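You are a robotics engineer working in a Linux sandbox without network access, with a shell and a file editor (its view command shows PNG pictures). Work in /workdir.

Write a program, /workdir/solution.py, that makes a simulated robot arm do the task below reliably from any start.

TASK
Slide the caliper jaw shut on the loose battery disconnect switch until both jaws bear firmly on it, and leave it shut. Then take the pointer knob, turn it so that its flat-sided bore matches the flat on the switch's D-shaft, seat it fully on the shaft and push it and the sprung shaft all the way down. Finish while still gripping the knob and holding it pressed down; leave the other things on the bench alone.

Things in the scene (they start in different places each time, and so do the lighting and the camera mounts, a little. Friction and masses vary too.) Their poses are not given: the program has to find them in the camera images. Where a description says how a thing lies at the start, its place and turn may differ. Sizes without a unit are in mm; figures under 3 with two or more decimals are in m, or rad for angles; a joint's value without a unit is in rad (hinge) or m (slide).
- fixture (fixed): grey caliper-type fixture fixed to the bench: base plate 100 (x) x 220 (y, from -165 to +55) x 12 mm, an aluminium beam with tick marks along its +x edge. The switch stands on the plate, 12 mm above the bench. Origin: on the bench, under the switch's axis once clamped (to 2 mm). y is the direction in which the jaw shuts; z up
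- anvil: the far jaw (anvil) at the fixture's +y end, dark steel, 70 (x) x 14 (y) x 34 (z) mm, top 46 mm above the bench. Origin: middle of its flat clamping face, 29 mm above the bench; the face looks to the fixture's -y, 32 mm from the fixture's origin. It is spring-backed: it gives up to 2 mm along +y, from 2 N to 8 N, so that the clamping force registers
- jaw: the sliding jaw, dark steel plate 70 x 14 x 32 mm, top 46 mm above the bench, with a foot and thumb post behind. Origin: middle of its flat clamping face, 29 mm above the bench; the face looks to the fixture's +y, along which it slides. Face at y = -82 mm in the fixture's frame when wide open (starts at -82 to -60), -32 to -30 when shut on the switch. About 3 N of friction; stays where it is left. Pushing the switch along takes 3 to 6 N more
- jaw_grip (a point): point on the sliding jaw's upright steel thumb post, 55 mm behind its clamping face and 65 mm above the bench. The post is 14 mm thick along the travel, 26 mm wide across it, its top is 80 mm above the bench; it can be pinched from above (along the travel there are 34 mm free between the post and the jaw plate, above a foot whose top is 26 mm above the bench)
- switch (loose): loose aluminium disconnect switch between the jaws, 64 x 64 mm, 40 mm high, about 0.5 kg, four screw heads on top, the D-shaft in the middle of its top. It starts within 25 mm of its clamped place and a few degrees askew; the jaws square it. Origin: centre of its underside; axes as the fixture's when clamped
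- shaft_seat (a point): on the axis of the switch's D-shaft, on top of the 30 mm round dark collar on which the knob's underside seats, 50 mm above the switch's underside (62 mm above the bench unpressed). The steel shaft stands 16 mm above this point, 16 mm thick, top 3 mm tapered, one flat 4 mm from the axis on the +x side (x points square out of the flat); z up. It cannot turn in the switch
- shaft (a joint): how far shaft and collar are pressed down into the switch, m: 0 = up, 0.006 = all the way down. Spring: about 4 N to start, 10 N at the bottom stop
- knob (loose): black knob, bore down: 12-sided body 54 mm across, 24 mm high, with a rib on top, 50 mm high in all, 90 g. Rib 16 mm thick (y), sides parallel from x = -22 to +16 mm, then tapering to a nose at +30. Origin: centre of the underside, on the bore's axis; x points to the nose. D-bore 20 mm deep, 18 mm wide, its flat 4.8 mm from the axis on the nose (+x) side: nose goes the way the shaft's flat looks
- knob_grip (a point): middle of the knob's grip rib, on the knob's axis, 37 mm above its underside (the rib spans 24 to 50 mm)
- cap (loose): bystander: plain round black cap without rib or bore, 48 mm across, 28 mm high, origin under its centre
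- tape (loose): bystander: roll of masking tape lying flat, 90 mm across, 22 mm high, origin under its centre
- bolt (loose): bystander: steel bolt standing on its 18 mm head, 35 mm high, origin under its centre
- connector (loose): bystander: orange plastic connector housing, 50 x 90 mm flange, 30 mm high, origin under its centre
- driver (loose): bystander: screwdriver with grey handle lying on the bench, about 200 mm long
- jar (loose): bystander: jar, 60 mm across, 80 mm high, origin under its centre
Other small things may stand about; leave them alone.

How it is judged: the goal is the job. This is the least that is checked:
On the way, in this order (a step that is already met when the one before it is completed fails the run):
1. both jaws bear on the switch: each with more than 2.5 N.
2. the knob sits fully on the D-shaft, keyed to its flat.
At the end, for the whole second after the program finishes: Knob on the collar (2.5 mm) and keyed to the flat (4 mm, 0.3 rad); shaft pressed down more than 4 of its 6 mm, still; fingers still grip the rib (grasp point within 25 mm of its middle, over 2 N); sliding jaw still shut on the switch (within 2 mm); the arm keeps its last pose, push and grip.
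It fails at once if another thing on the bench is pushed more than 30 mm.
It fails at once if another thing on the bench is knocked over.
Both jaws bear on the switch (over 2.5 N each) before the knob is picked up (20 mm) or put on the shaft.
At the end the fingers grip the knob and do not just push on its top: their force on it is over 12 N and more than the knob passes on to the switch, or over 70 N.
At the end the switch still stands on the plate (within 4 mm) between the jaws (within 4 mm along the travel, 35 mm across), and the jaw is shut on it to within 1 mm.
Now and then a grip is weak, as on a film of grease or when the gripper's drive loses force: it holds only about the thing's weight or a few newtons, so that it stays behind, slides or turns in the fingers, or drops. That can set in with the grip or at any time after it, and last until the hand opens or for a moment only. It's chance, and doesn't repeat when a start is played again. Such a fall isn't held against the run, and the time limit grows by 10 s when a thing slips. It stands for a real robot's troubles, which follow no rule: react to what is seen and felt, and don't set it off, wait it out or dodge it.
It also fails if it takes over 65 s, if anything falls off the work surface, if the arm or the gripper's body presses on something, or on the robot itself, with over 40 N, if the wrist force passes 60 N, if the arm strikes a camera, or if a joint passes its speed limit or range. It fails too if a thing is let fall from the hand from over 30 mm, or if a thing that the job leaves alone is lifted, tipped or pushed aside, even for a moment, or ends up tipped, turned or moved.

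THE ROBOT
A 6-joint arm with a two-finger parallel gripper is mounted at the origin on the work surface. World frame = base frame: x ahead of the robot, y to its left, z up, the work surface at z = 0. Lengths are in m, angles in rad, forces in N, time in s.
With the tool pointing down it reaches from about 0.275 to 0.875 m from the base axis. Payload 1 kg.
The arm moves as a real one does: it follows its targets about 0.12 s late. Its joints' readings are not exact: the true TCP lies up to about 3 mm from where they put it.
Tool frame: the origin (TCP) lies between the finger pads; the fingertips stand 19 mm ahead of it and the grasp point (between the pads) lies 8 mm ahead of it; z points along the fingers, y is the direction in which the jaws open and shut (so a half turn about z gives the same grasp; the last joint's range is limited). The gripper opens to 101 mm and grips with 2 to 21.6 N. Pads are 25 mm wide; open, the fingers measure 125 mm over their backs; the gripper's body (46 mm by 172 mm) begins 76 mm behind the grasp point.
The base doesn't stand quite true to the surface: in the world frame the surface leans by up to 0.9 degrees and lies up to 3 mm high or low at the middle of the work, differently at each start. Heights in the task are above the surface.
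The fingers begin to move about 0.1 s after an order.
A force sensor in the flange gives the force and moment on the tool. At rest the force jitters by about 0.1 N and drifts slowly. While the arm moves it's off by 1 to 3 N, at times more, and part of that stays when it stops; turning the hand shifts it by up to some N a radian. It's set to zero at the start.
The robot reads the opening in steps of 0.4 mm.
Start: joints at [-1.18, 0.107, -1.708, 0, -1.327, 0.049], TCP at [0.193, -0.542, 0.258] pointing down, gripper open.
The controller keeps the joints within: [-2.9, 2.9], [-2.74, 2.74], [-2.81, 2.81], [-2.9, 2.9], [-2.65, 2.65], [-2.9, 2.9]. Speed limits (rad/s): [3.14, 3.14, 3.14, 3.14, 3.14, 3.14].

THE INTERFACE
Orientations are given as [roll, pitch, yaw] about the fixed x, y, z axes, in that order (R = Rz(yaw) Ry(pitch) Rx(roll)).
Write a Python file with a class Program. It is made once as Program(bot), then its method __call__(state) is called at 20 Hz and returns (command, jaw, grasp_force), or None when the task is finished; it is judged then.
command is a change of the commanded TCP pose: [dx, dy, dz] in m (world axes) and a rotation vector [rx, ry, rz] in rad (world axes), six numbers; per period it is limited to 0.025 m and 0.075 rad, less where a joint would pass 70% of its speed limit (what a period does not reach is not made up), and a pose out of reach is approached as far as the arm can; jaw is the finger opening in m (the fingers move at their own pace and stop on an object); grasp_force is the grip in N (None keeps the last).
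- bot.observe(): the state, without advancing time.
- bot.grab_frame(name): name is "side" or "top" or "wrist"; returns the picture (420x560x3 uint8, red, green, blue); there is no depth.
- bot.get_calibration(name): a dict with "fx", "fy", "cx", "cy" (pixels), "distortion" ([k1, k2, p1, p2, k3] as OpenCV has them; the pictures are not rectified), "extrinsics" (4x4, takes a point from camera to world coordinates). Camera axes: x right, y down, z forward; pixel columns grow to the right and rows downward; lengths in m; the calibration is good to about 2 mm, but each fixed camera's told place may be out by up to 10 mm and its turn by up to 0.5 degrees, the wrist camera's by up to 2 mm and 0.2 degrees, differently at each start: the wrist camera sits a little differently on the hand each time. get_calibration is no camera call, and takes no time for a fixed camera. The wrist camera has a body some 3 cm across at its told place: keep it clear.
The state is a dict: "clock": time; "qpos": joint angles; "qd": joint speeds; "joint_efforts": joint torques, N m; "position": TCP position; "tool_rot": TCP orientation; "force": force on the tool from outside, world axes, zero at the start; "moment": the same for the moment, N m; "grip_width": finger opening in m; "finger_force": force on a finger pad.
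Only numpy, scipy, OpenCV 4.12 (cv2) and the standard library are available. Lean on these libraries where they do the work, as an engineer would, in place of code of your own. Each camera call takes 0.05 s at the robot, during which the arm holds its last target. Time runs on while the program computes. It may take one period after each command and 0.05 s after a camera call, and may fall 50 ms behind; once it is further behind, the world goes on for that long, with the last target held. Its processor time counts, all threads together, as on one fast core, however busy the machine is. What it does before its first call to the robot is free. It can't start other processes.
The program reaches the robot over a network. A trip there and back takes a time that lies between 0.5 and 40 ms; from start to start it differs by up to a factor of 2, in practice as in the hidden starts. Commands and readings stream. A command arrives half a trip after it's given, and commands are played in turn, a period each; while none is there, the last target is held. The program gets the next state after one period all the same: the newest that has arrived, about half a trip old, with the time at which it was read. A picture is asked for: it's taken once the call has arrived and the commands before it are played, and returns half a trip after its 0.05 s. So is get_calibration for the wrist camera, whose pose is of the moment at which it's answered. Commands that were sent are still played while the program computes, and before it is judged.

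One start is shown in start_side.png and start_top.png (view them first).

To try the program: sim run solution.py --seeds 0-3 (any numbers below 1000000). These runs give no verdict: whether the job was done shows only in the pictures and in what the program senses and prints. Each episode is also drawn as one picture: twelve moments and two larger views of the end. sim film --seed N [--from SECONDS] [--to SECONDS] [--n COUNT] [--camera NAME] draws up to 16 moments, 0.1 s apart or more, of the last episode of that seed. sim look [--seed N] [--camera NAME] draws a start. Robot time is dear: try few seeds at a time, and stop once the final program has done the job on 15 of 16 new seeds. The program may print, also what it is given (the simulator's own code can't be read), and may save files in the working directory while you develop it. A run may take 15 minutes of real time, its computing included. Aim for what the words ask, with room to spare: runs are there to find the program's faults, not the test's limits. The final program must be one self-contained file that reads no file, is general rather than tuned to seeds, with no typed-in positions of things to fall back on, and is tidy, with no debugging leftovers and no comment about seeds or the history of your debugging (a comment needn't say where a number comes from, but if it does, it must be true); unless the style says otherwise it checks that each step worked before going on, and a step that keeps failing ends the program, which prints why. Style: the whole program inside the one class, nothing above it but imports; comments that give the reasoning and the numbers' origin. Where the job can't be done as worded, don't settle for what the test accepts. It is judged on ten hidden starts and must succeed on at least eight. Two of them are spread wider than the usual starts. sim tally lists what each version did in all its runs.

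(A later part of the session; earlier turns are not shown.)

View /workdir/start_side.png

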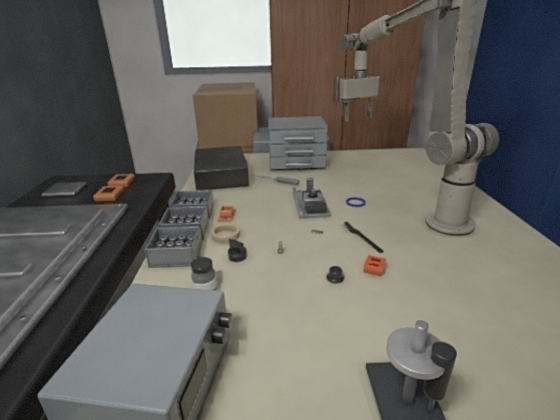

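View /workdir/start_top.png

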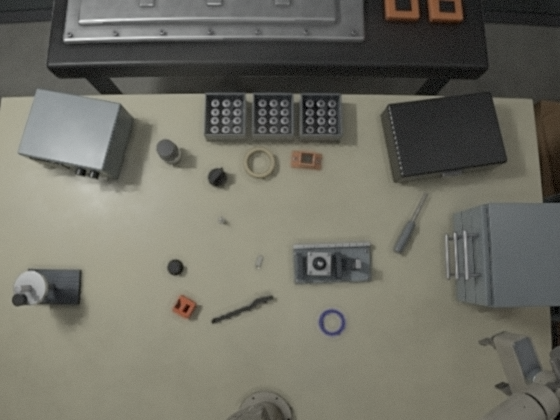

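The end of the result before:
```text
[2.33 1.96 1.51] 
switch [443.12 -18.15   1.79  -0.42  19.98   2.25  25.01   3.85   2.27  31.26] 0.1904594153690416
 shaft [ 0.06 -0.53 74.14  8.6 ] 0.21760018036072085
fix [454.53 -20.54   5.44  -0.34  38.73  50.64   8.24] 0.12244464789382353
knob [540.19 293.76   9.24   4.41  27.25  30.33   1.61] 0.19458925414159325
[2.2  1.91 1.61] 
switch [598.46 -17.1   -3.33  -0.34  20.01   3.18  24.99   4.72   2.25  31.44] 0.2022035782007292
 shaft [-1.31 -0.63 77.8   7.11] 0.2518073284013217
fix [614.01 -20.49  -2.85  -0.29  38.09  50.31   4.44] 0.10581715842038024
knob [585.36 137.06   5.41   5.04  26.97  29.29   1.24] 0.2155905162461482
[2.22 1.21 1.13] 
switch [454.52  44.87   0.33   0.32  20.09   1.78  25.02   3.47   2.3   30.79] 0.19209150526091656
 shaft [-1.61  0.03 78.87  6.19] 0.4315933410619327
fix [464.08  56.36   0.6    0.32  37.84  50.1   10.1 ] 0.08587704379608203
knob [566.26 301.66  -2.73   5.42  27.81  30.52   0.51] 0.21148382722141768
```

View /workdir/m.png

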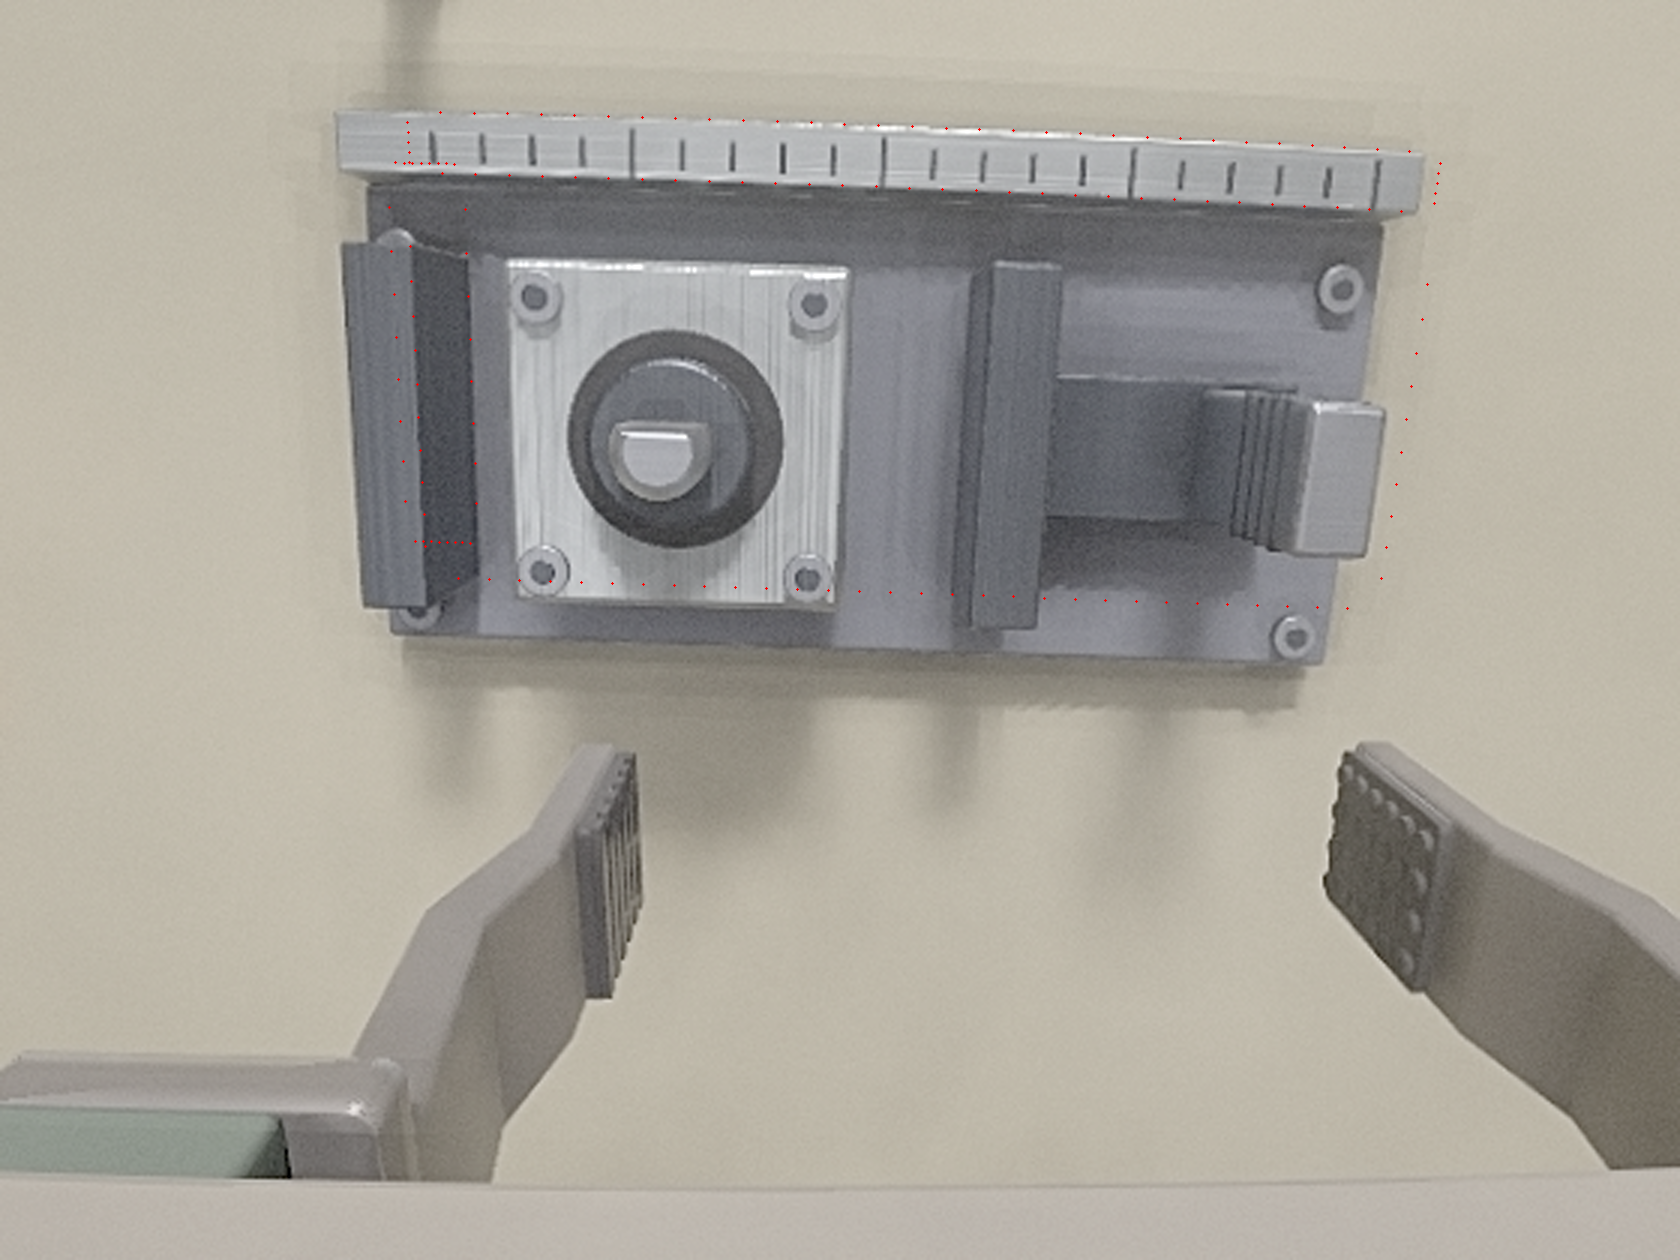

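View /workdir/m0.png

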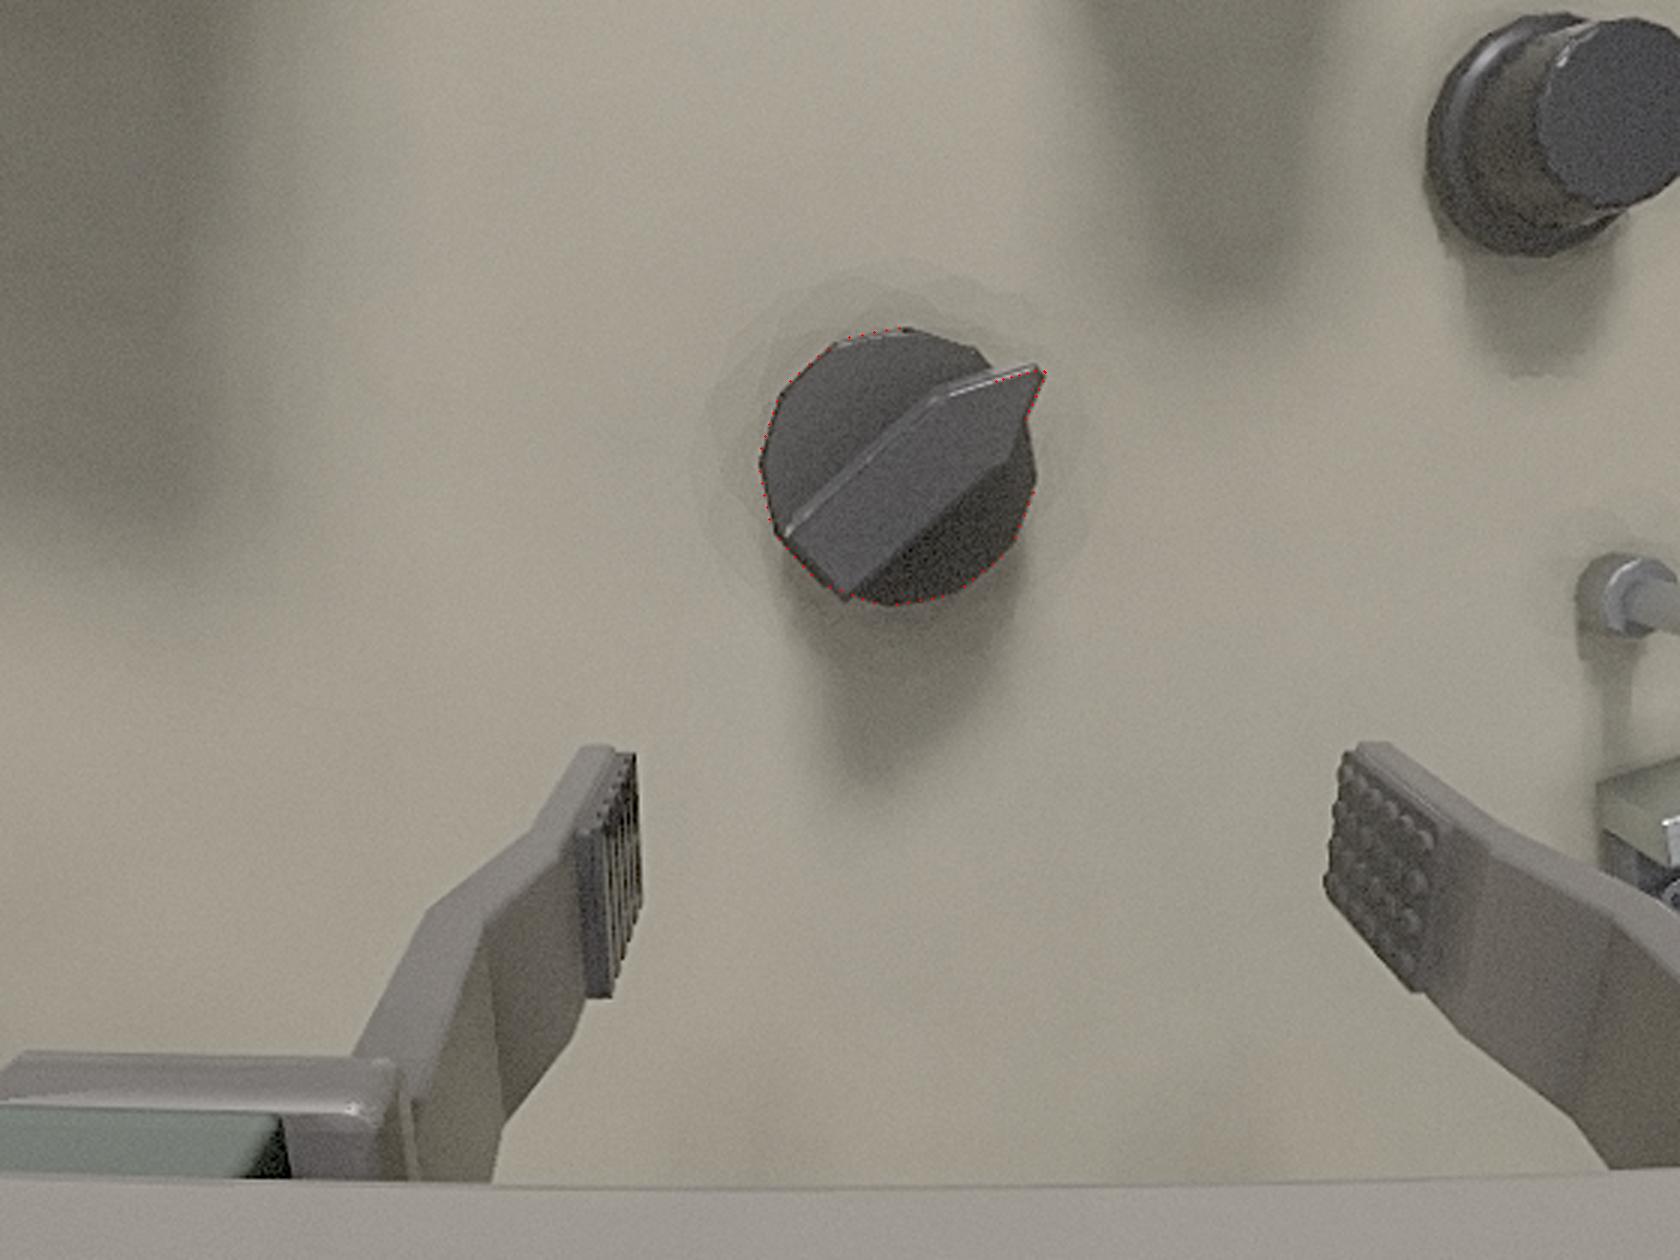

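```bash
cd /workdir; python3 - <<'E'
s=open('meas.py').read()
a=s.index("    beam=");b=s.index("    KV=")
s=s[:a]+'''    def fx(x0=46,x1=58,z=30,y0=-165,y1=55,a=42,ya=-157,zs=15):
        return np.vstack([line((x1,y0),(x1,y1),z,-1,20),line((x0,y1),(x0,y0),z,-1,20),line((x1,y1),(x0,y1),z,-1,5),line((x0,y0),(x1,y0),z,-1,5),rect(-35,35,32,46,46,0,8),
          line((-50,55),(-50,-165),12,1,30),line((-50,-165),(30,-165),12,1,10),line((30,55),(-50,55),12,1,10)]+[circle(i*a,ya,zs,2.25,1,8) for i in (-1,1)])
    f=search(fx()[50:-16],np.r_[q[:3],b[3]],25,np.arange(-.15,.15,.02))
    f,e=fit(V[:2]+V[3:],lambda p:(fx()[50:-16],p[:4]),f);print('fix',f,e)
    from PIL import Image
    for z in (30,):
        X,Y=np.meshgrid(np.arange(-70,70,.2),np.arange(-180,70,.2));out=[]
        for z in (15,24,30,36):
            P,_=place(np.c_[X.ravel(),Y.ravel(),0*X.ravel()+z,np.zeros((X.size,3))],f)
            o=[samp(v[0],project(v[1],P.reshape(*X.shape,3)/1000)) for v in (V[0],V[1],V[3])]
            out.append(np.dstack(o))
        cv2.imwrite('m.png',cv2.resize(np.hstack(out)*1.4,None,fx=.7,fy=.7))
    g,e=fit(V[:2]+V[3:],lambda p:(fx(*p),f),[46,58,30,-165,55,42,-157,15],(6,4,3,2,1));print(g,e)
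'''
open('meas.py','w').write(s.replace("    from PIL import Image\n",""))
E
python3 meas.py
```

View /workdir/m.png

```text
[2.33 1.96 1.51] 
switch [443.12 -18.15   1.79  -0.42  19.98   2.25  25.01   3.85   2.27  31.26] 0.1904594153690416
 shaft [ 0.06 -0.53 74.14  8.6 ] 0.21760018036072085
fix [443.44 -16.43   4.49  -0.34] 0.23124131590556496
[  49.81   61.11   19.03 -171.49   61.03   42.76 -161.23    7.78] 0.17781829041250397
[2.2  1.91 1.61] 
switch [598.46 -17.1   -3.33  -0.34  20.01   3.18  24.99   4.72   2.25  31.44] 0.2022035782007292
 shaft [-1.31 -0.63 77.8   7.11] 0.2518073284013217
fix [601.54 -17.03  -1.85  -0.29] 0.16838812719976065
[  49.97   61.14   21.48 -168.26   54.68   39.04 -149.91   25.12] 0.1340546188721806
[2.22 1.21 1.13] 
switch [454.52  44.87   0.33   0.32  20.09   1.78  25.02   3.47   2.3   30.79] 0.19209150526091656
 shaft [-1.61  0.03 78.87  6.19] 0.4315933410619327
fix [447.77  61.39  -0.07   0.32] 0.1960976757422192
[  50.66   62.53   21.2  -164.98   54.56   41.84 -154.58   17.54] 0.1497400999069191
[ WARN:0@5.428] global loadsave.cpp:1063 imwrite_ Unsupported depth image for selected encoder is fallbacked to CV_8U.
```

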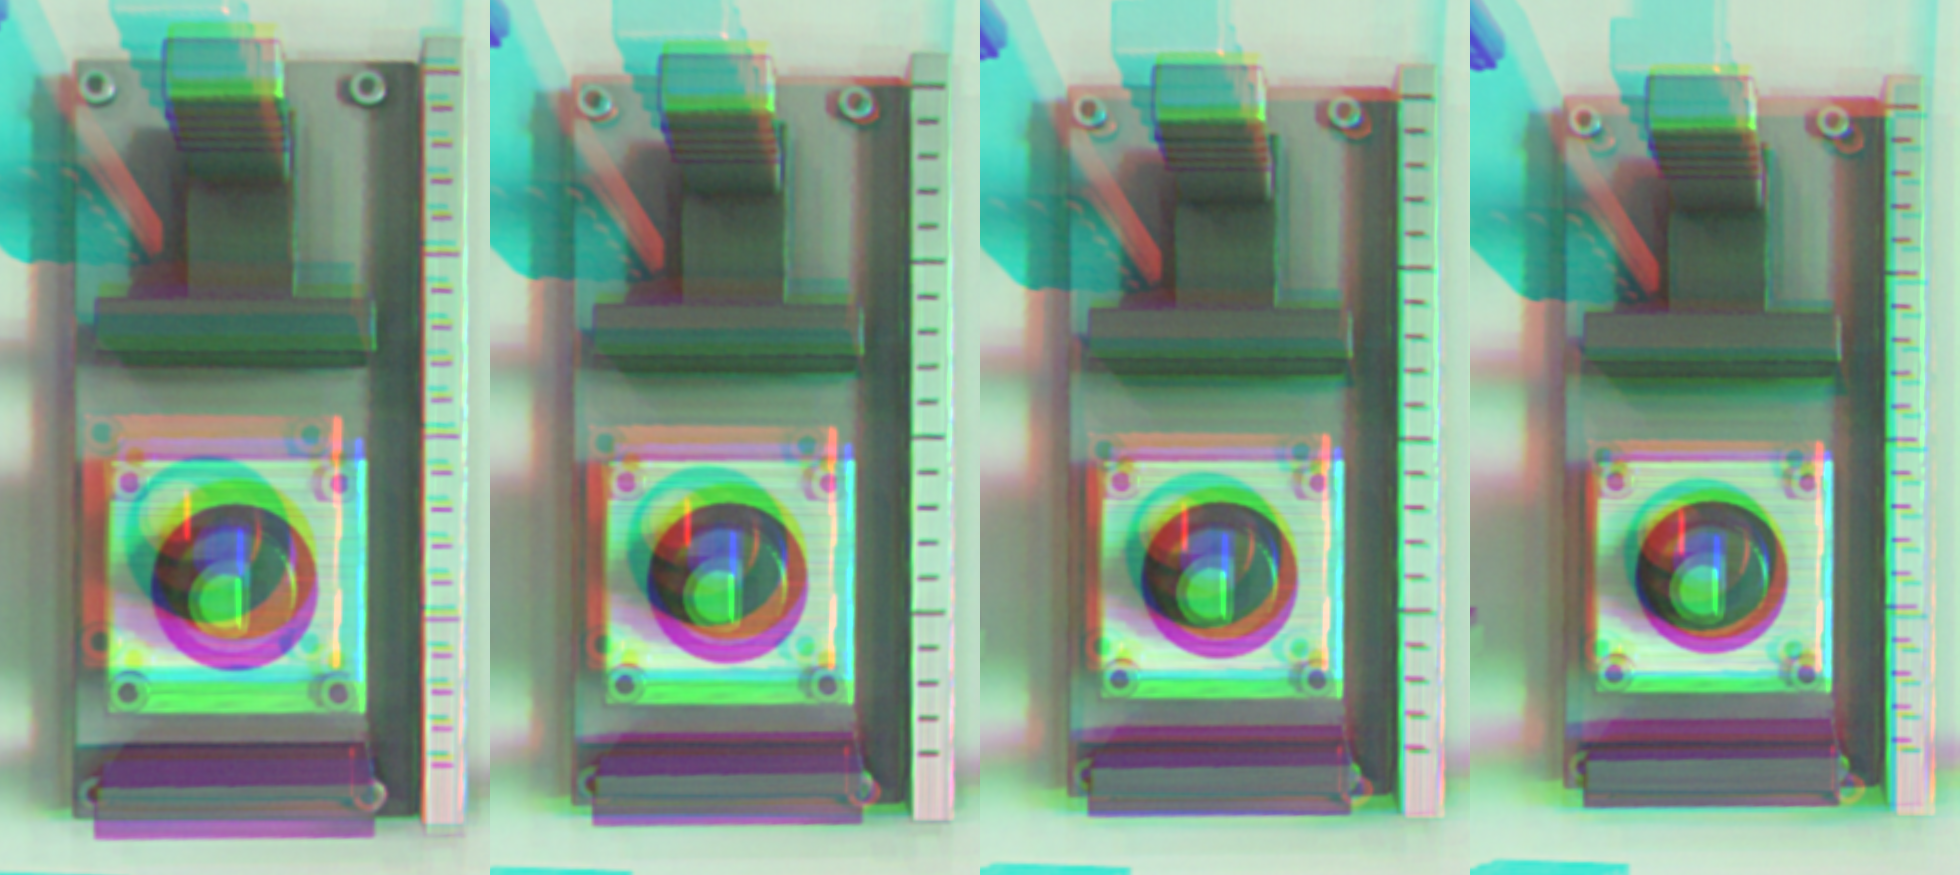

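```bash
cd /workdir; cat > solution.py <<'E'
import cv2
import numpy as np
from scipy.optimize import least_squares
from scipy.spatial.transform import Rotation


class Program:
    """Clamp the switch, then key the knob onto its shaft and hold it pressed down.

    The top camera says roughly where to look; the wrist camera measures, by fitting edge
    models; contacts are found by force. The job is a generator that yields one command a
    period. Lengths are in mm throughout, and a pose is [x, y, z, yaw].
    """

    class Failure(Exception):
        """A step that cannot be made to work."""

    PERIOD = 0.05
    GRIP = 21.6
    TIP = 19.0
    BODY_TOP = 24.0
    TIP_GAP = 1.5
    HOLD = TIP + TIP_GAP + BODY_TOP
    CLEAR = 95.0
    WRIST_RANGE = 2.7
    CLAMP_FORCE = 22.0
    PRESS_FORCE = 15.0

    def __init__(self, bot):
        cv2.setNumThreads(1)
        self.build_models()
        self.bot = bot
        self.read(bot.observe())
        self.target = self.pose.copy()
        self.opening = 100.0
        self.steps = self.job()

    def __call__(self, state):
        self.read(state)
        try:
            return next(self.steps), self.opening / 1000, self.GRIP
        except StopIteration:
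            return None
        except self.Failure as reason:
            print(f"Stopped at {state['clock']:.1f} s: {reason}")
            return None

    def note(self, *a):
        pass

    # ---------------------------------------------------------------- geometry

    @staticmethod
    def wrap(angle):
        return (angle + np.pi) % (2 * np.pi) - np.pi

    @staticmethod
    def turn(yaw):
        c, s = np.cos(yaw), np.sin(yaw)
        return np.array([[c, -s, 0], [s, c, 0], [0, 0, 1]])

    def offset(self, pose, x=0.0, y=0.0, z=0.0, yaw=0.0):
        return pose + np.r_[self.turn(pose[3]) @ [x, y, z], yaw]

    def relative(self, pose, frame):
        return np.r_[(pose - frame)[:3] @ self.turn(frame[3]), self.wrap(pose[3] - frame[3])]

    def build_models(self):
        def chain(corners, z, sign, n):
            rows, t = [], np.arange(1, n + 1) / (n + 1)
            for p, q in zip(np.array(corners[:-1], float), np.array(corners[1:], float)):
                dx, dy = (q - p) / np.linalg.norm(q - p)
                rows += [[*(p + k * (q - p)), z, dy, -dx, sign] for k in t]
            return np.array(rows)

        def box(x0, x1, y0, y1, z, sign, n):
            return chain([(x0, y0), (x1, y0), (x1, y1), (x0, y1), (x0, y0)], z, sign, n)

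        def circle(x, y, z, r, n):
            return np.array([[x + r * np.cos(a), y + r * np.sin(a), z, np.cos(a), np.sin(a), 1]
                             for a in np.arange(n) * 2 * np.pi / n])

        def rim(first, last, z):
            angles = np.radians(np.arange(first, last + 1, 30))
            return chain(27 * np.c_[np.cos(angles), np.sin(angles)], z, 1, 5)

        self.switch_model = np.vstack([circle(0, 0, 53.5, 20, 40)] + [
            circle(x, y, 55, 2.25, 8) for x in (-25, 25) for y in (-25, 25)])
        self.fixture_model = np.vstack([
            chain([(62, -165), (62, 55)], 24, 0, 14), chain([(50, 55), (50, -165)], 24, -1, 20),
            chain([(62, 55), (50, 55)], 24, 0, 4), chain([(50, -165), (62, -165)], 24, 0, 4),
            chain([(40, 55), (-50, 55), (-50, -165), (40, -165)], 12, 1, 12),
            box(-35, 35, 32, 46, 46, 0, 5)])
        self.jaw_model = np.vstack([box(-13, 13, -62, -48, 80, 0, 6), box(-35, 35, -14, 0, 46, 0, 6)])
        self.rim_model = rim(15, 375, 24)
        self.nose_model = chain([(23, -4.75), (30, -1.5), (30, 1.5), (23, 4.75)], 50, 1, 5)
        self.knob_model = np.vstack([rim(15, 345, 24), self.nose_model])
        self.held_model = np.vstack([rim(-105, -15, 24), rim(15, 105, 24)])

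    # ------------------------------------------------------------------ vision

    def look(self, camera="wrist"):
        image = self.bot.grab_frame(camera).astype(np.float32)
        cal = self.bot.get_calibration(camera)
        frame = np.array(cal["extrinsics"])
        return {"image": image, "grey": cv2.GaussianBlur(image.mean(2), (0, 0), 0.7),
                "eye": frame[:3, 3] * 1000, "axes": frame[:3, :3], "k1": cal["distortion"][0],
                "focal": np.array([cal["fx"], cal["fy"]]), "centre": np.array([cal["cx"], cal["cy"]])}

    @staticmethod
    def sample(view, points, layer="grey"):
        ray = (points - view["eye"]) @ view["axes"]
        xy = ray[..., :2] / ray[..., 2:]
        xy *= 1 + view["k1"] * (xy[..., :1] ** 2 + xy[..., 1:] ** 2)
        pixels = (xy * view["focal"] + view["centre"]).astype(np.float32)
        return cv2.remap(view[layer], pixels, None, cv2.INTER_LINEAR, borderMode=cv2.BORDER_REPLICATE)

    def place(self, model, pose):
        rot = self.turn(pose[3])
        return model[:, :3] @ rot.T + pose[:3], model[:, 3:5] @ rot[:, :2].T

    def search(self, view, model, pose, xs, ys, yaws):
        shifts = np.stack(np.meshgrid(xs, ys, [0.0]), -1).reshape(-1, 1, 3) @ self.turn(pose[3]).T
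        best, found = -np.inf, pose
        for yaw in yaws:
            points, normals = self.place(model, pose + [0, 0, 0, yaw])
            step = (self.sample(view, points + 1.5 * normals + shifts)
                    - self.sample(view, points - 1.5 * normals + shifts))
            score = np.where(model[:, 5] == 0, abs(step), step * model[:, 5]).clip(-30, 30).mean(1)
            if score.max() > best:
                best, found = score.max(), pose + np.r_[shifts[score.argmax(), 0], yaw]
        return found

    def edges(self, view, model, pose, reach):
        points, normals = self.place(model, pose)
        along = np.arange(-reach - 0.5, reach + 0.51, 0.125)
        lines = points[:, None] + along[:, None] * normals[:, None]
        grey = self.sample(view, lines)
        step = grey[:, 8:] - grey[:, :-8]
        step = np.where(model[:, 5:] == 0, abs(step), step * model[:, 5:])
        rows, at = np.arange(len(model)), step.argmax(1)
        return lines[rows, at + 4], step[rows, at]

    def support(self, view, model, pose, within=0.8):
        found, contrast = self.edges(view, model, pose, 2)
        miss = np.linalg.norm(found - self.place(model, pose)[0], axis=1)
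        return np.mean((miss < within) & (contrast > 6))

    def fit(self, view, model, start, reaches=(3, 2, 1.25)):
        pose, eye = start, view["eye"]
        for reach in reaches:
            found, contrast = self.edges(view, model, pose, reach)
            rays, weight = found - eye, np.clip(contrast / 20, 0, 1)

            def misses(trial):
                points, normals = self.place(model, trial)
                seen = eye + rays * ((points[:, 2] - eye[2]) / rays[:, 2])[:, None]
                return np.r_[((seen - points) * normals).sum(1) * weight, 0.02 * (trial - start)]

            pose = least_squares(misses, pose, loss="cauchy", f_scale=0.4,
                                 x_scale=[1, 1, 5, 0.02], ftol=1e-4, max_nfev=30).x
        return pose

    def survey(self, view):
        cell = 3.0
        x, y = np.meshgrid(np.arange(100, 930, cell), np.arange(-700, 700, cell))
        colour = self.sample(view, np.dstack([x, y, np.full_like(x, 30)]), "image")
        level = colour.mean(2) + 8
        log = np.log(level)
        yellow = (colour[..., :2].mean(2) - colour[..., 2]) / level
        greyness = np.clip(1.5 - 2 * yellow / np.median(yellow), 0, 1)
        in_reach = abs(np.hypot(x, y) - 575) < 300
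        u, v = np.meshgrid(*[np.arange(-15, 16) * cell] * 2)
        radius, angle = np.hypot(u, v), np.arctan2(v, u)

        def mean(mask):
            return cv2.filter2D(log, -1, (mask / mask.sum()).astype(np.float32))

        def dark_spots(spot, inner, outer):
            ring = (radius > inner) & (radius < outer)
            sectors = np.sort([mean(ring & (np.cos(angle - k * np.pi / 4) > 0.9)) for k in range(8)], 0)
            score = sectors[:5].mean(0) - mean(spot)
            peaks = (score == cv2.dilate(score, np.ones((11, 11)))) & (score > 0.15) & in_reach
            return sorted(zip(score[peaks], x[peaks], y[peaks]), reverse=True)

        a, b = (k.ravel() for k in np.meshgrid(np.arange(-66, 67, 6), np.arange(-126, 127, 6)))
        plate = (abs(a) < 50) & (abs(b) < 110)
        weights = plate / plate.sum() - ~plate / (~plate).sum()
        yaw, back = (k.reshape(-1, 1) for k in np.meshgrid(np.radians(np.arange(-180, 180, 5)), [30, 40, 50]))
        dx = (a + 6) * np.cos(yaw) - (b - back) * np.sin(yaw)
        dy = (a + 6) * np.sin(yaw) + (b - back) * np.cos(yaw)
        fixtures = []
        for score, px, py in dark_spots((radius > 7) & (radius < 15), 19, 29)[:20]:
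            match = cv2.remap(greyness, np.float32((px + dx - x[0, 0]) / cell),
                              np.float32((py + dy - y[0, 0]) / cell), cv2.INTER_LINEAR) @ weights
            k = match.argmax()
            pose = self.offset(np.array([px, py, 0, yaw[k, 0]]), y=55 - back[k, 0])
            fixtures.append((score + 2 * match[k], pose))
        fixtures.sort(key=lambda entry: -entry[0])
        knobs = [np.array([px, py, 0, 0]) for _, px, py in dark_spots(radius < 26, 32, 45)]
        return [pose for _, pose in fixtures], knobs

    def see_switch(self, view, guess, span):
        grid = np.arange(-span, span + 1, 1.5)
        pose = self.search(view, self.switch_model, guess, grid, grid, np.arange(-0.24, 0.25, 0.06))
        pose = self.fit(view, self.switch_model, pose)
        self.note("switch", pose, self.support(view, self.switch_model, pose), view, self.switch_model)
        return pose if self.support(view, self.switch_model, pose) > 0.7 else None

    def see_fixture(self, view, switch, yaw):
        guess = np.r_[switch[:3], yaw]
        pose = self.search(view, self.fixture_model, guess, np.arange(-26, 27, 2), np.arange(-6, 31, 2),
                           np.arange(-0.2, 0.21, 0.02))
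        pose = self.fit(view, self.fixture_model, pose)
        self.note("fixture", pose, self.support(view, self.fixture_model, pose, 1.3), view, self.fixture_model)
        return pose if self.support(view, self.fixture_model, pose, 1.3) > 0.4 else None

    def see_jaw(self, view, fixture):
        pose = self.search(view, self.jaw_model, fixture, [-1, 0, 1], np.arange(-86, -26, 0.5), [0])
        pose = self.fit(view, self.jaw_model, pose, (1.5,))
        self.note("jaw", pose, self.support(view, self.jaw_model, pose, 1.3), view, self.jaw_model)
        return pose

    def see_knob(self, view, guess):
        grid = np.arange(-36, 37, 1.5)
        pose = self.search(view, self.rim_model, guess, grid, grid, [0])
        pose = self.search(view, self.knob_model, pose, [-1, 0, 1], [-1, 0, 1], np.radians(np.arange(0, 360, 3)))
        pose = self.fit(view, self.knob_model, pose)
        whole, nose = (self.support(view, model, pose, 1) for model in (self.knob_model, self.nose_model))
        self.note("knob", pose, (whole, nose), view, self.knob_model)
        return pose if whole > 0.65 and nose > 0.4 and abs(pose[2]) < 25 else None

    def see_held(self, view):
        nominal = self.offset(self.pose, z=-self.HOLD)
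        pose = self.fit(view, self.held_model, nominal)
        self.note("held", pose, (self.support(view, self.held_model, pose), self.relative(pose, nominal)), view, self.held_model)
        return pose

    # ------------------------------------------------------------------ motion

    def read(self, state):
        self.state = state
        self.rotation = Rotation.from_euler("xyz", state["tool_rot"])
        axis = self.rotation.as_matrix()[:, 0]
        wound = state["qpos"][0] - state["qpos"][5]
        self.pose = np.r_[np.array(state["position"]) * 1000, wound + self.wrap(np.arctan2(axis[1], axis[0]) - wound)]
        self.force = np.array(state["force"])
        self.width = state["grip_width"] * 1000

    def step(self, change, tilt=(0, 0)):
        self.target = self.target + change
        return np.r_[np.array(change[:3]) / 1000, tilt, change[3]]

    def wait(self, seconds):
        poses, forces = [], []
        for _ in range(round(seconds / self.PERIOD)):
            yield np.zeros(6)
            poses.append(self.pose)
            forces.append(self.force)
        return np.mean(poses[-5:], 0), np.mean(forces[-5:], 0)

    def glide(self, goal, speed=250.0, tilt=(0, 0)):
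        change = goal - self.target
        distance = np.linalg.norm(change[:3])
        seconds = max(distance / speed, abs(change[3]) / 0.85, np.sqrt(distance / 180), 0.25)
        phase = np.linspace(0, np.pi, int(np.ceil(seconds / self.PERIOD)) + 1)
        for share in -np.diff(np.cos(phase)) / 2:
            yield self.step(change * share, np.array(tilt) * share)

    def go(self, goal, speed=250.0, tolerance=3.0):
        yield from self.glide(goal, speed)
        for _ in range(3):
            self.target, force = yield from self.wait(0.5)
            upright = Rotation.from_euler("xyz", [np.pi, 0, self.pose[3]])
            tilt = (upright * self.rotation.inv()).as_rotvec()[:2]
            error = goal - self.target
            self.note("go", error, tilt)
            if np.linalg.norm(error * [1, 1, 1, 50]) < tolerance and np.linalg.norm(tilt) < 0.005:
                break
            yield from self.glide(goal, speed, tilt)
        else:
            self.target, force = yield from self.wait(0.5)
            if np.linalg.norm((goal - self.target)[:3]) > 5:
                raise self.Failure("the arm does not reach the pose it is sent to")
        return force

    def rise(self, height):
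        yield from self.glide(np.r_[self.target[:2], height, self.target[3]])

    def advance(self, direction, distance, speed, limit, zero):
        direction = np.array(direction, float)
        for _ in range(int(np.ceil(distance / speed / self.PERIOD))):
            if (zero - self.force) @ direction > limit:
                return True
            yield self.step(np.r_[direction * speed * self.PERIOD, 0])
        return False

    def overhead(self, pose, height):
        return self.offset(pose, -self.camera[0], -self.camera[1], height)

    # --------------------------------------------------------------------- job

    def job(self):
        fixtures, knobs = self.survey(self.look("top"))
        eye = np.array(self.bot.get_calibration("wrist")["extrinsics"])[:3, 3] * 1000
        self.camera = self.rotation.inv().apply(eye - self.pose[:3]) * [1, -1, -1]
        fixture, jaw = yield from self.find_fixture(fixtures)
        switch = yield from self.clamp(fixture, jaw)
        knob = yield from self.find_knob(knobs)
        yield from self.pick(knob)
        yield from self.mount(switch)

    def find_fixture(self, guesses):
        self.opening = 0.0
        for guess in guesses[:3]:
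            yield from self.go(self.offset(guess, -50, -20, 170), tolerance=20)
            view = self.look()
            switch = self.see_switch(view, self.offset(guess, y=-12), 30)
            fixture = None if switch is None else self.see_fixture(view, switch, guess[3])
            if fixture is not None:
                fixture[2] = fixture[2]
                return fixture, self.see_jaw(view, fixture)
        raise self.Failure("the fixture with the switch was not found")

    def clamp(self, fixture, jaw):
        ahead = self.turn(fixture[3])[:, 1]
        for _ in range(3):
            face = self.relative(jaw, fixture)[1]
            behind = self.offset(fixture, y=face - 62 - 20, z=66 + self.TIP)
            yield from self.glide(self.offset(behind, z=35))
            zero = yield from self.go(behind)
            if not (yield from self.advance(ahead, max(-32 - face, 1), 35, 15, zero)):
                pass
            yield from self.advance(ahead, 35, 10, self.CLAMP_FORCE - 4, zero)
            pose, force = yield from self.wait(0.4)
            self.note("pushed", self.relative(pose, fixture), force - zero)
            yield from self.glide(self.offset(self.target, y=-15))
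            yield from self.rise(fixture[2] + 125)
            yield from self.go(self.offset(fixture, -50, -20, 150))
            view = self.look()
            switch, jaw = self.see_switch(view, fixture, 24), self.see_jaw(view, fixture)
            self.note("clamped", self.relative(switch, fixture), self.relative(jaw, switch))
            return switch

    def find_knob(self, guesses):
        self.opening = 34.0
        for guess in guesses[:5]:
            guess = np.r_[guess[:3], self.target[3]]
            yield from self.go(self.overhead(guess, 130))
            knob = self.see_knob(self.look(), guess)
            if knob is not None:
                return knob
        raise self.Failure("the knob was not found")

    def pick(self, knob):
        knob[3] = self.wrap(knob[3])
        yield from self.go(self.overhead(knob, 120))
        knob = self.see_knob(self.look(), knob)
        knob[3] = self.target[3] + self.wrap(knob[3] - self.target[3])
        yield from self.glide(self.offset(knob, z=100))
        zero = yield from self.go(self.offset(knob, z=self.HOLD + 7), tolerance=0.8)
        touched = yield from self.advance([0, 0, -1], 18, 10, 2.5, zero)
        pose, force = yield from self.wait(0.3)
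        self.note("touch", touched, self.relative(pose, knob), force - zero, self.target - pose)
        yield from self.glide(np.r_[self.target[:2], pose[2] + self.TIP_GAP, self.target[3]])
        self.opening = 0.0
        pose, force = yield from self.wait(0.8)
        self.note("grip", self.width, self.state["finger_force"], self.relative(pose, knob), force - zero)
        self.see_held(self.look())
        yield from self.go(self.offset(self.target, z=20))
        self.see_held(self.look())
        yield from self.rise(knob[2] + self.CLEAR + self.HOLD)

    def mount(self, switch):
        yield from self.go(self.offset(switch, -75, 10, self.CLEAR + self.HOLD))
        view = self.look()
        switch, knob = self.see_switch(view, switch, 6), self.see_held(view)
        hold = self.relative(knob, self.pose)
        above = self.offset(switch, 0, -hold[1], 78 + 6 + self.HOLD)
        zero = yield from self.go(above, tolerance=0.5)
        self.see_held(self.look())
        yield from self.advance([0, 0, -1], 40, 10, self.PRESS_FORCE - 3, zero)
        pose, force = yield from self.wait(1.0)
        self.note("pressed", self.relative(pose, switch) - [0, 0, 56 + self.HOLD, 0], force - zero, self.width, self.state["finger_force"])
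        self.look()
E
cat > wrap.txt <<'E'

import pickle, time
_Base = Program
class Program(_Base):
    def __init__(s, bot):
        s.L=[]; s.N=[]; s.V=[]
        np.set_printoptions(precision=2,suppress=True,linewidth=200)
        super().__init__(bot)
        s.id='%d'%(time.time()*1000%1e9)
    def look(s,c='wrist'):
        v=super().look(c); v['i']=len(s.V); s.V.append(dict(v,image=v['image'].astype(np.uint8),grey=None,pose=s.pose,t=s.state['clock'])); return v
    def note(s,*a):
        if len(a)==5 and isinstance(a[3],dict): s.N.append((a[0],a[1],a[3]['i'],a[4])); a=a[:3]
        if a[0]!='go' or VERB: print('%.1f'%s.state['clock'],*[np.round(x,2) if isinstance(x,float) else [np.round(y,2).tolist() for y in x] if isinstance(x,tuple) else x for x in a])
    def __call__(s,st):
        try: r=super().__call__(st)
        except Exception:
            import traceback; traceback.print_exc(); print(traceback.format_exc()); r=None
        s.L.append((st,s.target.copy(),s.pose))
        if r is None:
            pickle.dump((s.L,s.N,s.V),open('/workdir/d/r_%s.pkl'%s.id,'wb')); print('id',s.id)
        return r
E
cat > dev.sh <<'E'
(cat solution.py; echo "VERB=${V:-0}"; cat wrap.txt) > dev.py; sim run dev.py --seeds $1
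E
V=1 sh dev.sh 0-1
```

```text
seed 0: ran (34.5 s, 0.87 s of it while the program computed)
  peaks (forces smoothed over 0.04 s; joint_speed as a share of its limit): {'wrist_N': 19.64, 'joint_speed': 0.52}
  printed:
    3.3 go [ -1.46   6.14 -13.12  -0.  ] [ 0. -0.]
    3.3 switch [443.27 -18.     2.58  -0.42] 0.99
    3.3 fixture [443.91 -14.48   1.78  -0.33] 0.74
    3.3 jaw [422.76 -71.33  -2.26  -0.33] 0.73
    5.6 go [-0.4  -0.25 -0.05 -0.  ] [0. 0.]
    9.4 pushed [  0.61 -97.51  85.5    0.  ] [ -3.6  -19.96   1.74]
    11.5 go [ 0.23  0.23 -0.03  0.  ] [-0.  0.]
    11.5 switch [445.14 -10.84   2.74  -0.34] 0.97
    11.5 jaw [433.58 -41.09  -1.21  -0.32] 0.77
    11.5 clamped [-0.03  3.84  0.96 -0.  ] [ -0.93 -32.38  -3.95   0.01]
    13.5 go [ 0.31  0.28  0.88 -0.  ] [ 0. -0.]
    13.5 knob [539.46 293.85   9.63   4.41] [1.0, 1.0]
    16.0 go [-0.23 -0.32  0.04 -0.  ] [ 0. -0.]
    16.0 knob [541.84 294.52   9.39  -1.88] [1.0, 1.0]
    17.9 go [-0.07 -0.12 -0.61 -0.  ] [-0.  0.]
    19.8 touch True [-1.24  1.03 38.17  0.  ] [-0.37 -0.36  5.2 ] [-1.29 -0.75 -2.56 -0.  ]
    20.9 grip 15.82 22.03 [ 0.9  -1.06 38.29 -0.  ] [ 0.7  -0.32 -0.52]
    20.9 held [541.37 291.55   8.65  -1.86] [1.0, [2.08, 1.46, 5.3, 0.02]]
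    21.8 go [-0.48 -0.3  -0.9   0.  ] [-0.  0.]
    21.8 held [542.61 292.3   29.46  -1.88] [0.93, [2.13, 1.3, 4.46, 0.0]]
    25.0 go [ 0.02  0.16 -0.33  0.  ] [-0.  0.]
    25.0 switch [445.23 -10.85   2.61  -0.34] 1.0
    25.0 held [379.9   23.56 101.8   -0.32] [0.93, [2.23, 1.2, 4.32, 0.01]]
    26.3 go [ 0.78  0.1   1.52 -0.  ] [ 0. -0.]
    27.0 go [-0.43 -0.04 -0.53  0.  ] [-0.  0.]
    27.8 go [-0.43 -0.03 -0.44  0.  ] [-0.  0.]
    28.5 held [447.58 -11.5   92.96  -0.32] [0.7, [2.82, 1.64, 6.82, 0.01]]
    33.1 pressed [ 1.45 -1.01 -1.77  0.  ] [-3.97  0.32 15.1 ] 15.82 22.72
    id 217209345
seed 1: ran (31.44 s, 0.81 s of it while the program computed)
  peaks (forces smoothed over 0.04 s; joint_speed as a share of its limit): {'wrist_N': 20.08, 'joint_speed': 0.53}
  printed:
    3.5 go [-1.54  5.94 -7.55 -0.  ] [ 0. -0.]
    3.5 switch [454.56  44.95   1.6    0.32] 0.97
    3.5 fixture [448.67  61.7   -0.24   0.31] 0.85
    3.5 jaw [471.76  -9.8    0.04   0.32] 0.83
    5.8 go [-0.23 -0.4   0.03 -0.  ] [0. 0.]
    9.7 pushed [   0.37 -102.39   85.46    0.  ] [  5.46 -19.15  -4.92]
    11.8 go [-0.05  0.29 -0.19  0.  ] [-0.  0.]
    11.8 switch [449.06  62.29   1.36   0.32] 0.97
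    11.8 jaw [458.63  31.47  -2.26   0.32] 0.79
    11.8 clamped [0.55 0.44 1.6  0.  ] [ -0.5  -32.27  -3.62   0.  ]
    13.7 go [ 0.5   0.17  0.97 -0.  ] [ 0. -0.]
    13.7 knob [565.23 301.39   3.82   5.47] [0.91, 0.67]
    15.7 go [-0.49 -0.17 -0.79  0.  ] [-0.  0.]
    15.7 knob [568.32 302.3    3.51  -0.81] [0.93, 0.67]
    17.5 go [ 0.13 -0.15  0.16 -0.  ] [-0.  0.]
    19.3 touch True [-0.1   0.47 38.41  0.  ] [-0.53 -0.45  3.13] [-0.4  -0.25 -1.57  0.  ]
    20.3 grip 15.82 21.44 [-0.6  -1.11 38.58  0.  ] [ 0.03  0.17 -0.68]
    20.3 held [572.05 301.39   2.77  -0.8 ] [0.83, [3.84, 3.24, 5.17, 0.01]]
    21.3 go [-0.48 -0.27 -0.85  0.  ] [-0.  0.]
    21.3 held [572.74 302.28  22.39  -0.78] [0.83, [3.21, 3.01, 3.03, 0.03]]
    24.0 go [-0.15  0.13 -0.6   0.  ] [-0.  0.]
    24.0 switch [448.92  62.33   0.85   0.32] 0.97
    24.0 held [375.68  51.81  94.5    0.33] [1.0, [2.21, 3.05, -1.7, 0.01]]
    25.3 go [ 0.95  0.22  1.79 -0.  ] [ 0. -0.]
    26.0 go [-0.25 -0.07 -0.31  0.  ] [-0.  0.]
    26.0 held [451.63  63.22  84.38   0.31] [0.97, [2.55, 3.06, -0.84, -0.0]]
    30.0 pressed [ 1.64 -3.4   4.35  0.  ] [-2.62  0.52 14.45] 15.82 21.6
    id 217209345
seed 0 drawn, picture: /workdir/pics/film_6_0.png
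seed 1 drawn, picture: /workdir/pics/film_6_1.png
2 run
```

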